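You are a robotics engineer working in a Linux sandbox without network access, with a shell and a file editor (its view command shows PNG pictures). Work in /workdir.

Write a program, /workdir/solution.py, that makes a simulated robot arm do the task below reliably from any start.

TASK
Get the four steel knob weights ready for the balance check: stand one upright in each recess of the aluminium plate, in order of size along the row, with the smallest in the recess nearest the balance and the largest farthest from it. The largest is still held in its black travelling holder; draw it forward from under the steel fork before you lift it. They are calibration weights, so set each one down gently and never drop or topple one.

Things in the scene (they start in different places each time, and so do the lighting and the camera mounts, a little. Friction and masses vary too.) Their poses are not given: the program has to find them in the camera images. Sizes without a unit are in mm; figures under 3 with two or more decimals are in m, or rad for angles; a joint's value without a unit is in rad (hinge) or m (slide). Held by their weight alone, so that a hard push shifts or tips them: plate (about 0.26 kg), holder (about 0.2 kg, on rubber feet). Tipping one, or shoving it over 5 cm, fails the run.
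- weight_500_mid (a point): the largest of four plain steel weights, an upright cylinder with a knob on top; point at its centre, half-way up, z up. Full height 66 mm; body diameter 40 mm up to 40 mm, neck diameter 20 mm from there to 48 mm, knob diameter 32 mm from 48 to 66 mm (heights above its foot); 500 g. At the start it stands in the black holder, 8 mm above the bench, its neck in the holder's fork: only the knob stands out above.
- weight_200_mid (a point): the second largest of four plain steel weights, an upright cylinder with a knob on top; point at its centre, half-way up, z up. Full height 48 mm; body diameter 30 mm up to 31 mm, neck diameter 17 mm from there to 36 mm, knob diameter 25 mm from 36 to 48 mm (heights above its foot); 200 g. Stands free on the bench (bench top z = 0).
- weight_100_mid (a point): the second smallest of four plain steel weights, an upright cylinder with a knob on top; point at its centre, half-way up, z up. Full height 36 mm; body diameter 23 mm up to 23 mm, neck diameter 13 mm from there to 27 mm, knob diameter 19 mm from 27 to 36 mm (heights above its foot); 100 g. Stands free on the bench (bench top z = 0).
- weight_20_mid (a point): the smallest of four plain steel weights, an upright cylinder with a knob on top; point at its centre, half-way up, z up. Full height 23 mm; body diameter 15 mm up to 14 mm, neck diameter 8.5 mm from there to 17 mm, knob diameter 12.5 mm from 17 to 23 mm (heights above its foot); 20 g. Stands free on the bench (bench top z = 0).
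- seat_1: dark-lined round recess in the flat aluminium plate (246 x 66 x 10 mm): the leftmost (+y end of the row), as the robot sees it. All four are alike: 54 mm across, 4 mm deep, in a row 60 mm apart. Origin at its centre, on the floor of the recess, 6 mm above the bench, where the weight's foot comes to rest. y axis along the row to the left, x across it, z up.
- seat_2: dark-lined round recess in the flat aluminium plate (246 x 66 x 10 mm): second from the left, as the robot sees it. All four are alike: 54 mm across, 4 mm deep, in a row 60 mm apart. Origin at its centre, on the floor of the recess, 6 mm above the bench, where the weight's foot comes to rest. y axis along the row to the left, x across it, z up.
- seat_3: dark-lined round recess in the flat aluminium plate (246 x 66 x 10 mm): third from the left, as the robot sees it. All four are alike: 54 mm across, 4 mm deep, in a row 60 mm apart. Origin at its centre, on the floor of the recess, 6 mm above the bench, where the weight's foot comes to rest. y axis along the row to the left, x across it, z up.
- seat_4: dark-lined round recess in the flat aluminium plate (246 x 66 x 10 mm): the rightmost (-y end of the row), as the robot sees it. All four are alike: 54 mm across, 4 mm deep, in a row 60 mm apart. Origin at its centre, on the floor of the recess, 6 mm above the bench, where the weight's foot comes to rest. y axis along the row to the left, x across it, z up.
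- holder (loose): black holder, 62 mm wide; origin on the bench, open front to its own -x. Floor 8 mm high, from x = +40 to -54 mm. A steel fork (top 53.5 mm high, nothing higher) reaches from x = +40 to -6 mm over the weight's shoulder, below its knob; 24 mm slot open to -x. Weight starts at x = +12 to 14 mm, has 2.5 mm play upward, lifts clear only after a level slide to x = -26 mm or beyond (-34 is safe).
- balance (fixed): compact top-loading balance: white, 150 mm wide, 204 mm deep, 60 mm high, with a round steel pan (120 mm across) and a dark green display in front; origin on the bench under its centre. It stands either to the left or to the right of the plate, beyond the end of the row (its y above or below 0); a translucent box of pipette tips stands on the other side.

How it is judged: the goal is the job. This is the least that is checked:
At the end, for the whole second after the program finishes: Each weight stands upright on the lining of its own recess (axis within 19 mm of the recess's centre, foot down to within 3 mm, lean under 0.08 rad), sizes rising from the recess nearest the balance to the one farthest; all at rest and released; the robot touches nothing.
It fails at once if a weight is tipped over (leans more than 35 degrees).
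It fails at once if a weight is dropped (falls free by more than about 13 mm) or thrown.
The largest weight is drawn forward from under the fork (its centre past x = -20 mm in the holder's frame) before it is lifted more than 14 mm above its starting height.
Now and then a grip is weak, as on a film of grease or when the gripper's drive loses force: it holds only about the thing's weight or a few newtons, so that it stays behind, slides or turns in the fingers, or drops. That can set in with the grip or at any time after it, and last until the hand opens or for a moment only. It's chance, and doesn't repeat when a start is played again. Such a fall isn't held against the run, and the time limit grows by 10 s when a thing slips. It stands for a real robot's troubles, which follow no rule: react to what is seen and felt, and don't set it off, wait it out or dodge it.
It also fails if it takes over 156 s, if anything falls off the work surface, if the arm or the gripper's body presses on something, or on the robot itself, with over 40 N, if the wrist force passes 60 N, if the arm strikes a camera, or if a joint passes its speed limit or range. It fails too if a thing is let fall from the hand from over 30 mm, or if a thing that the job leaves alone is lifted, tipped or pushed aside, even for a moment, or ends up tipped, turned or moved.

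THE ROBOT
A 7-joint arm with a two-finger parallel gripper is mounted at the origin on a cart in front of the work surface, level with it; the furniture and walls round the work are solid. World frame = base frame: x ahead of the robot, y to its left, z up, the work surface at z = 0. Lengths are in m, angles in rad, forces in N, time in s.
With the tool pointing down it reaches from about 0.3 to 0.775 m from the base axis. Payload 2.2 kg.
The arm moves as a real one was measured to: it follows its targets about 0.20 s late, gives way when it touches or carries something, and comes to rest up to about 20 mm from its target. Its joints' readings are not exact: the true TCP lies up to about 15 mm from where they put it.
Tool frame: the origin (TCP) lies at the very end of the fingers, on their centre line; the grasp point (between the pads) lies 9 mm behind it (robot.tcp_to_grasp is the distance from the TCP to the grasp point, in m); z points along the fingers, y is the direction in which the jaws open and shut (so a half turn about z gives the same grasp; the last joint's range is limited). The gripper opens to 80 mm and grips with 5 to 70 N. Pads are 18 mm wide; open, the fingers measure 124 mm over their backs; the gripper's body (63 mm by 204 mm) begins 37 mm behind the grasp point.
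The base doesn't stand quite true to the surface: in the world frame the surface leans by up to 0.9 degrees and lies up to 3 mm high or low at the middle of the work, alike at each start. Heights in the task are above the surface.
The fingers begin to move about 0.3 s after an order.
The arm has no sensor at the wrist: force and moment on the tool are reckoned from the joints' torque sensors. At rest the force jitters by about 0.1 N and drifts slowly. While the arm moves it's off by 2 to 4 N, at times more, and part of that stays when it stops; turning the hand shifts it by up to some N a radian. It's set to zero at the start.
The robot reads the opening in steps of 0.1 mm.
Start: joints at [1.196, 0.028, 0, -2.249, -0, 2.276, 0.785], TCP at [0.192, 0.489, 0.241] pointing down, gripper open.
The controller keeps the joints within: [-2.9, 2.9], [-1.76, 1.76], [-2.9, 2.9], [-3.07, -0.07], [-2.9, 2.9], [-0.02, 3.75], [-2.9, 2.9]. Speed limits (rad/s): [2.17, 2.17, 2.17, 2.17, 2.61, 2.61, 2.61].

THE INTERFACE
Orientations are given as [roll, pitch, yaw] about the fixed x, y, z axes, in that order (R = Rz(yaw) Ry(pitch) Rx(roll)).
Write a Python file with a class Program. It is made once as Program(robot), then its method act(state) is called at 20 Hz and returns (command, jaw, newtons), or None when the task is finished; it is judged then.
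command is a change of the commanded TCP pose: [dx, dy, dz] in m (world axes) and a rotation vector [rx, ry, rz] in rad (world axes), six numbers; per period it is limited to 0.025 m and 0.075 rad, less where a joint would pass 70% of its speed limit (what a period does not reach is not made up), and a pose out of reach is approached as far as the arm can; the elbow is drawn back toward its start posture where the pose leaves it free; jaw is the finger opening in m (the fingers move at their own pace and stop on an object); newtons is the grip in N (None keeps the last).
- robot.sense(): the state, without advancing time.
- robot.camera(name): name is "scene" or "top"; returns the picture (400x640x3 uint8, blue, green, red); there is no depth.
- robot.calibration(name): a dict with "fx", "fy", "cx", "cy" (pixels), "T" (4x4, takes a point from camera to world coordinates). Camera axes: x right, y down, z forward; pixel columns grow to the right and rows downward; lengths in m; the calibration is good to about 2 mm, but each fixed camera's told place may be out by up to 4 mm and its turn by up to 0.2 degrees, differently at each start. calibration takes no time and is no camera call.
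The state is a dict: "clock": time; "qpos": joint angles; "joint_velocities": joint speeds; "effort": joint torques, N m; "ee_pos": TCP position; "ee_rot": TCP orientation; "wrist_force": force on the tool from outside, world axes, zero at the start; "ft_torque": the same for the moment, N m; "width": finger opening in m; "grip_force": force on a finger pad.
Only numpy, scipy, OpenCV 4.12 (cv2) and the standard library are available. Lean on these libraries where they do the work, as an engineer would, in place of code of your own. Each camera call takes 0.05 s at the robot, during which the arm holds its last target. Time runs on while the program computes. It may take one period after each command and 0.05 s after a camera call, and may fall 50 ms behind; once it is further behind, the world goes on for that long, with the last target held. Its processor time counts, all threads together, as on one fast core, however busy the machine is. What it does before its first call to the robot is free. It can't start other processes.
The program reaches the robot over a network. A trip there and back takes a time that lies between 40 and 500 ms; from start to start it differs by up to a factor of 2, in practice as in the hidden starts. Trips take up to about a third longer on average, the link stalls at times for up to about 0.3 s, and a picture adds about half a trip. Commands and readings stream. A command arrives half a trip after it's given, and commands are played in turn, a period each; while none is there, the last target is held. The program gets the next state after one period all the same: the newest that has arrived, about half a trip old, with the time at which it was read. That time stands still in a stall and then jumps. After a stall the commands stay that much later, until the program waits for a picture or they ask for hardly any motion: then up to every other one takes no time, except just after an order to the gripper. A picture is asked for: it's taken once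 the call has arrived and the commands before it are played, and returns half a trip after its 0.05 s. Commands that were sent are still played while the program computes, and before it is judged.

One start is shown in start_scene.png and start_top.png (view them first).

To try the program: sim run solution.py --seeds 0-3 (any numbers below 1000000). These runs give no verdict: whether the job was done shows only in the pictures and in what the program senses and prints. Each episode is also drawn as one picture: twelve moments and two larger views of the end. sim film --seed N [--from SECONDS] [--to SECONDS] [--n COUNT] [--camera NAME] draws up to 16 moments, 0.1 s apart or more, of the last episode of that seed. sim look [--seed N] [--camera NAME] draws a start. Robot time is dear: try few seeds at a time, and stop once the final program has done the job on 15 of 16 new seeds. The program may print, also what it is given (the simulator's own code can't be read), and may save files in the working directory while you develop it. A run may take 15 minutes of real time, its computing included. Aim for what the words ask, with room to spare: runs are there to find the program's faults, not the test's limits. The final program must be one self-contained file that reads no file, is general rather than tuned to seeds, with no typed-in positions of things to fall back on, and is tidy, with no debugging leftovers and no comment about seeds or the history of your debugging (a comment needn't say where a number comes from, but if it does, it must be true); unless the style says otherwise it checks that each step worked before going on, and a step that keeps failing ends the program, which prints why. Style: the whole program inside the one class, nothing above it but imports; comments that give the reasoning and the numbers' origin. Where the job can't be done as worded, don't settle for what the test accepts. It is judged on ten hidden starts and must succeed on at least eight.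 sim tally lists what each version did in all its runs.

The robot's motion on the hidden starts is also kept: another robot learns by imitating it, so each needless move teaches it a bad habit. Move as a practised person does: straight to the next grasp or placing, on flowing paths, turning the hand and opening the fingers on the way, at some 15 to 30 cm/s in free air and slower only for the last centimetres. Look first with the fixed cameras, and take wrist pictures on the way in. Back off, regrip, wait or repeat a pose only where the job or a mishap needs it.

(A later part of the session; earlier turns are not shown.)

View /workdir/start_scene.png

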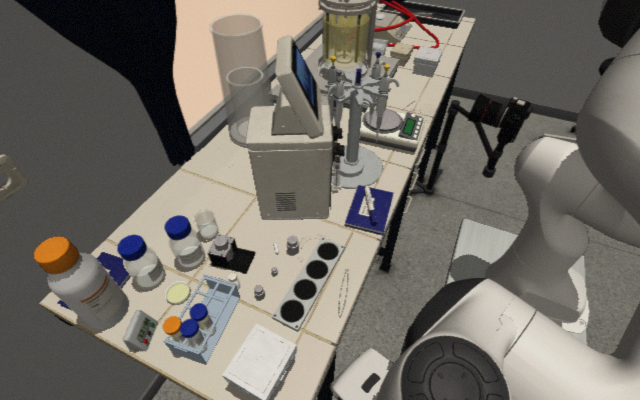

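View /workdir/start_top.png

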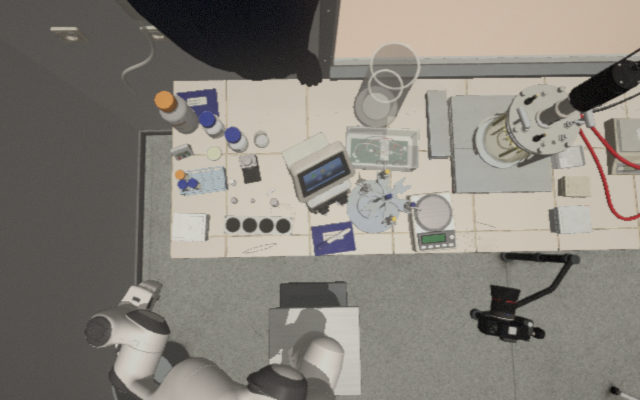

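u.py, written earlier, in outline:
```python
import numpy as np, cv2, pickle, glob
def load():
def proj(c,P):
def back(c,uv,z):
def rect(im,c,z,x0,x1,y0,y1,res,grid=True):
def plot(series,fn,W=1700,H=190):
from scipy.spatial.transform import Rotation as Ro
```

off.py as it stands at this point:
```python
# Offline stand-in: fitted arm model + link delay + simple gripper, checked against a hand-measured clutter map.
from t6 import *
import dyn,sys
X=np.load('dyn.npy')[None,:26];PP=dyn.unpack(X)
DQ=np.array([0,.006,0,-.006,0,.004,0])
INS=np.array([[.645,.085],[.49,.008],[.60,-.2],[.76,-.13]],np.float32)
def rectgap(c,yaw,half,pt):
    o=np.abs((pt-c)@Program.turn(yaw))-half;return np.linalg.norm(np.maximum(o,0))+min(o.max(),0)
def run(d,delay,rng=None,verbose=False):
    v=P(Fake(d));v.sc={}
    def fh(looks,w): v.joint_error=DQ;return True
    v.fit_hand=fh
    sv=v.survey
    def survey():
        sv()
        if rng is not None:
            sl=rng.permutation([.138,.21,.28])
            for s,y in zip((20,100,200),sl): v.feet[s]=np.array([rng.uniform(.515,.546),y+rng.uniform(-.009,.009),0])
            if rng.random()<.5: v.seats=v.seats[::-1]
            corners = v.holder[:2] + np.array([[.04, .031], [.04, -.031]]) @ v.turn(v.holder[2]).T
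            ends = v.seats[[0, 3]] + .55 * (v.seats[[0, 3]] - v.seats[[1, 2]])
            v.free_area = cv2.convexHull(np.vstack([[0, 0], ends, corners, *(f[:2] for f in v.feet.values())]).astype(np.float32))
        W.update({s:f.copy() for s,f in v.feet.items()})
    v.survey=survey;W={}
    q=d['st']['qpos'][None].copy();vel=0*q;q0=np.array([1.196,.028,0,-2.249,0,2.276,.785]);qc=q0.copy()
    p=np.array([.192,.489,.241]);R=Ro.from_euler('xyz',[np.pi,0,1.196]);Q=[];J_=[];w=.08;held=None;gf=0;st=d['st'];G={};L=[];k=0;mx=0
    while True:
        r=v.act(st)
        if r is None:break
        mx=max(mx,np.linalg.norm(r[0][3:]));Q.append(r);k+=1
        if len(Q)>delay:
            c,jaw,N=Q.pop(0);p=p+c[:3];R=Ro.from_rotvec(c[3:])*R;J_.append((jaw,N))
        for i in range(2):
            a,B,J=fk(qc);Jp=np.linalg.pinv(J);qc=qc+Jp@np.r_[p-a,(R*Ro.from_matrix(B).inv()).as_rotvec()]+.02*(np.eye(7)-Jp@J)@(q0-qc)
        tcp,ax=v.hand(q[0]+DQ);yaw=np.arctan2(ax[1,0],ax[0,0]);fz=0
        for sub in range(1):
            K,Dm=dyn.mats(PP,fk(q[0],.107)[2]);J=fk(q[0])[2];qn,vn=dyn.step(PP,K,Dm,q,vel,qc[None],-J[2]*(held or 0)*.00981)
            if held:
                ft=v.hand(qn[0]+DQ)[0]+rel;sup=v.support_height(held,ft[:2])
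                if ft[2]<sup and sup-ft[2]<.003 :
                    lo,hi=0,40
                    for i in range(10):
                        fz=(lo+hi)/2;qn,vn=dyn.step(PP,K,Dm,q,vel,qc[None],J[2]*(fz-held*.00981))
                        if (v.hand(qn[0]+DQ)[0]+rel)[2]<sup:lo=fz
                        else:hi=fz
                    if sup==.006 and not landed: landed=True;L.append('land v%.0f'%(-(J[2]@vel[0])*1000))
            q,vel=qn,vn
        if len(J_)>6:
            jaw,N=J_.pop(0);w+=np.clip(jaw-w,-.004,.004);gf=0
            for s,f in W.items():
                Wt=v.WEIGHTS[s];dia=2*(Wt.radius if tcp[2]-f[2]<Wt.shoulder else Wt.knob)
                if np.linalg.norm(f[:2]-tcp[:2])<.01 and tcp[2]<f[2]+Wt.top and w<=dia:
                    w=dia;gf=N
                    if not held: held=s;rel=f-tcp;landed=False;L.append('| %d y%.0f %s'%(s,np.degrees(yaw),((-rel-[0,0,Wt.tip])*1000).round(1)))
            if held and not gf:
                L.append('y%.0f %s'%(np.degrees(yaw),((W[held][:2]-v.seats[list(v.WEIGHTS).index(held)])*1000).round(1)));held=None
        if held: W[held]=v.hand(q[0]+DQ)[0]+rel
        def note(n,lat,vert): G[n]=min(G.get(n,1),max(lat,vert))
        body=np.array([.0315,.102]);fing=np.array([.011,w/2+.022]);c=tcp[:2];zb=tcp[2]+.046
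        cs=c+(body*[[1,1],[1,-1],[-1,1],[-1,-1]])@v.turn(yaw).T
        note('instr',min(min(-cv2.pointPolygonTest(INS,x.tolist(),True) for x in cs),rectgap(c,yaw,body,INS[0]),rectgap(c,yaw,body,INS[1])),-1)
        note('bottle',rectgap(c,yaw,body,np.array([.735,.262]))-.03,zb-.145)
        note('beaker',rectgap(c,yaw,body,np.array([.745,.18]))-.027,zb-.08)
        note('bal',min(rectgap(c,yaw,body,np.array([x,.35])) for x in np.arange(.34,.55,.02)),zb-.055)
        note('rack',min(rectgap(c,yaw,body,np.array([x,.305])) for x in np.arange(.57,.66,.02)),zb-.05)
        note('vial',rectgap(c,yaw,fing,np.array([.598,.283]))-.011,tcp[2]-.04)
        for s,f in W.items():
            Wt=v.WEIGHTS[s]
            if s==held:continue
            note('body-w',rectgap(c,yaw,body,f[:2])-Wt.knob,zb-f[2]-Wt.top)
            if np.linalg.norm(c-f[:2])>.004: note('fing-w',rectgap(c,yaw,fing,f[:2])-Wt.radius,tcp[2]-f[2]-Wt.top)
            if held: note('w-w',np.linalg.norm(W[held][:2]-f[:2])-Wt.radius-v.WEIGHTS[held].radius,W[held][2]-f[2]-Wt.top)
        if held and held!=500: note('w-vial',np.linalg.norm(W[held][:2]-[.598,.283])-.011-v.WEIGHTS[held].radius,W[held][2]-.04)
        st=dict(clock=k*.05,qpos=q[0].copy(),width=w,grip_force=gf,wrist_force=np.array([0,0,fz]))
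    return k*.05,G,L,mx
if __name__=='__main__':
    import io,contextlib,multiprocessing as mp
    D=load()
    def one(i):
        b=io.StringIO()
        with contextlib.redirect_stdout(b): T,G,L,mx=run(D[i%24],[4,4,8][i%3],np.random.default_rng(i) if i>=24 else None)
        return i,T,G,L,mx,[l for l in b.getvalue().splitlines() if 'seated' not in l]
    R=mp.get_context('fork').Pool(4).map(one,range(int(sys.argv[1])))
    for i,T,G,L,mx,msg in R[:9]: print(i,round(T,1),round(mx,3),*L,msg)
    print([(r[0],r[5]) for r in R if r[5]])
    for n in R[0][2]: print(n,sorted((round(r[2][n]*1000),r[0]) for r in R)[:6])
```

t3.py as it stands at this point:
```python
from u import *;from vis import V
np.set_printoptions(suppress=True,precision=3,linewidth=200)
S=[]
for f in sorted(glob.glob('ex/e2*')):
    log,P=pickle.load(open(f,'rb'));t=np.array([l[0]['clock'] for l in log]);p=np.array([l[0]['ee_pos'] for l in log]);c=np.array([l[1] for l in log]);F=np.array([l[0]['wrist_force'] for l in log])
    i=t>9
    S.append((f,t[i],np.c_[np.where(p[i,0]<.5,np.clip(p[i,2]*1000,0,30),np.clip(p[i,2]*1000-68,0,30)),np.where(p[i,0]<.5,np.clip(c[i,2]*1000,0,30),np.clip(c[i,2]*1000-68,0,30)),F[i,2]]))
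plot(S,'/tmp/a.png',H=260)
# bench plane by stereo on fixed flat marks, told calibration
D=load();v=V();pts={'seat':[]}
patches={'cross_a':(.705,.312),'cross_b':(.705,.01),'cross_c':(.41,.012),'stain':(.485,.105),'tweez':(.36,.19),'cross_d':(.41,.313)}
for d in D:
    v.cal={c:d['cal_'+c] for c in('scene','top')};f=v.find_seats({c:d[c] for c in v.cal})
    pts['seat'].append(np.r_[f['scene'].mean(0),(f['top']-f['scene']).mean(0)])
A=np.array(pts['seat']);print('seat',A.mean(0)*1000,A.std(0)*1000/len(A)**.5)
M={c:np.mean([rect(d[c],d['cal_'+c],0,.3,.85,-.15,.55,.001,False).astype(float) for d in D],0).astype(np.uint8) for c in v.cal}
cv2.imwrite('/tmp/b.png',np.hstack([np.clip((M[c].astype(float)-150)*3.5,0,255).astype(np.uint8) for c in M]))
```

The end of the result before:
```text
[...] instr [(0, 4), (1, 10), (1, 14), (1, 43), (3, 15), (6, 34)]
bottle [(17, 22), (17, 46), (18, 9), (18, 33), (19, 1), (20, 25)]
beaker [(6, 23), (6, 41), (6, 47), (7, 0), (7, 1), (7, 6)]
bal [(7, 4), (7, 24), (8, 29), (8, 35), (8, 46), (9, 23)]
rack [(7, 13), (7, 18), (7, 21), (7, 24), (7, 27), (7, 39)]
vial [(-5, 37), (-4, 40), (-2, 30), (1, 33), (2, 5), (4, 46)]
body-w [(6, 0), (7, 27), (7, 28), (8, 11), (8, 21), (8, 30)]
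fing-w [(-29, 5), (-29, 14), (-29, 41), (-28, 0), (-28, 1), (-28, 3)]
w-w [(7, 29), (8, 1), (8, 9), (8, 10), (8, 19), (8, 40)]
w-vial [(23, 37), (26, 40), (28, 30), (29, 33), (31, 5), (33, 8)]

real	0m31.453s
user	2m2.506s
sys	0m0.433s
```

```bash
cd /workdir; python3 - <<'E'
s=open('off.py').read()
s=s.replace("def note(n,lat,vert): G[n]=min(G.get(n,1),max(lat,vert))","def note(n,lat,vert): G[n]=min(G.get(n,(1,)),(max(lat,vert),held,*(tcp*1000).round().astype(int).tolist(),round(np.degrees(yaw))),key=lambda a:a[0])")
s=s.replace("sorted((round(r[2][n]*1000),r[0]) for r in R)[:6]","sorted(((round(r[2][n][0]*1000),r[0],*r[2][n][1:]) for r in R),key=lambda a:a[0])[:5]")
s=s.replace("print([(r[0],r[5]) for r in R if r[5]])","print([(r[0],r[5][0]) for r in R if r[5]][:5])")
s=s.replace(">.004: note('fing-w'",">.012: note('fing-w'")
s=s.replace("        st=dict(","        TR.append(np.r_[tcp,v.target[:3],v.trim,v.lead[:3],w,fz])\n        st=dict(").replace("def run(","TR=[]\ndef run(")
open('off.py','w').write(s)
E
cat > t8.py <<'E'
import off,sys
from u import *
T,G,L,mx=off.run(load()[int(sys.argv[1])],4);print(*L)
A=np.array(off.TR)*1000;t=np.arange(len(A))*.05
plot([('xy',t,A[:,:2]-[400,100]),('z',t,np.clip(A[:,[2,5]],0,110)),('err',t[7:],np.clip(A[7:,:3]-A[:-7,3:6],-10,10)),('trim',t,A[:,6:9]),('lead',t,A[:,9:12]),('w',t,A[:,12:]*[1,.001])],'/tmp/a.png')
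E
OMP_NUM_THREADS=1 python3 t8.py 0;OMP_NUM_THREADS=1 python3 off.py 48 | tail -10
```

View /tmp/a.png

```text
20 g seated at 8.7 s
100 g seated at 14.4 s
200 g seated at 20.1 s
500 g: it did not land as expected; looking again
Stopped: the 500 g weight is not to be seen standing anywhere near
| 20 y117 [ 3.4  1.1 -0.5] land v33 y99 [-0.3  1.1] | 100 y84 [-0.4  2.1 -2.5] land v38 y84 [ 2.7 -0.6] | 200 y54 [ 0.1  1.3 -3.3] land v44 y54 [3.  0.4] | 500 y42 [-0.5  0.8 -4.2] land v44 y99 [8.1 1.6]
instr [(0, 4, None, 599, 182, 92, 43), (1, 10, None, 580, 172, 93, 53), (1, 14, None, 597, 181, 90, 41), (1, 43, None, 577, 166, 93, 58), (3, 15, None, 594, 182, 91, 45)]
bottle [(17, 22, 500, 670, 216, 55, 42), (17, 46, 500, 670, 216, 54, 42), (18, 9, 500, 659, 228, 56, 42), (18, 33, 500, 658, 228, 55, 42), (19, 1, 500, 661, 224, 54, 42)]
beaker [(6, 23, 500, 631, 217, 40, 52), (6, 41, 500, 623, 218, 40, 52), (6, 47, 500, 631, 217, 40, 52), (7, 0, 500, 614, 206, 41, 52), (7, 1, 500, 631, 219, 41, 52)]
bal [(7, 4, 100, 536, 285, 14, 72), (7, 24, 100, 531, 282, 12, 72), (8, 29, 20, 532, 283, 17, 66), (8, 35, 20, 531, 290, 17, 72), (8, 46, 200, 535, 286, 17, 75)]
rack [(7, 13, None, 519, 278, 11, 78), (7, 18, None, 531, 282, 11, 75), (7, 21, None, 538, 272, 11, 78), (7, 24, None, 530, 281, 11, 72), (7, 27, None, 524, 288, 11, 78)]
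vial [(-5, 37, None, 546, 272, 18, 93), (-4, 40, None, 544, 280, 17, 90), (-2, 30, None, 542, 278, 17, 78), (1, 33, None, 539, 281, 18, 93), (2, 5, None, 538, 275, 18, 81)]
body-w [(6, 0, 20, 535, 146, 28, 117), (7, 27, 20, 531, 133, 31, 120), (7, 28, 20, 548, 218, 30, 48), (8, 11, 200, 522, 131, 36, 114), (8, 21, None, 427, 195, 16, 87)]
fing-w [(-7, 1, 20, 499, 238, 40, 120), (-6, 12, 20, 507, 216, 40, 82), (1, 35, 100, 496, 185, 30, 37), (2, 45, 100, 507, 184, 32, 51), (3, 4, 20, 504, 186, 42, 115)]
w-w [(7, 29, 20, 502, 205, 72, 78), (8, 1, 200, 471, 189, 65, 84), (8, 9, 20, 511, 217, 73, 91), (8, 10, 200, 480, 189, 66, 78), (8, 19, 20, 514, 213, 73, 85)]
w-vial [(23, 37, 200, 550, 274, 50, 93), (26, 40, 200, 546, 282, 33, 90), (28, 30, 200, 544, 279, 33, 78), (29, 33, 200, 543, 283, 50, 93), (31, 5, 200, 542, 276, 50, 81)]
```

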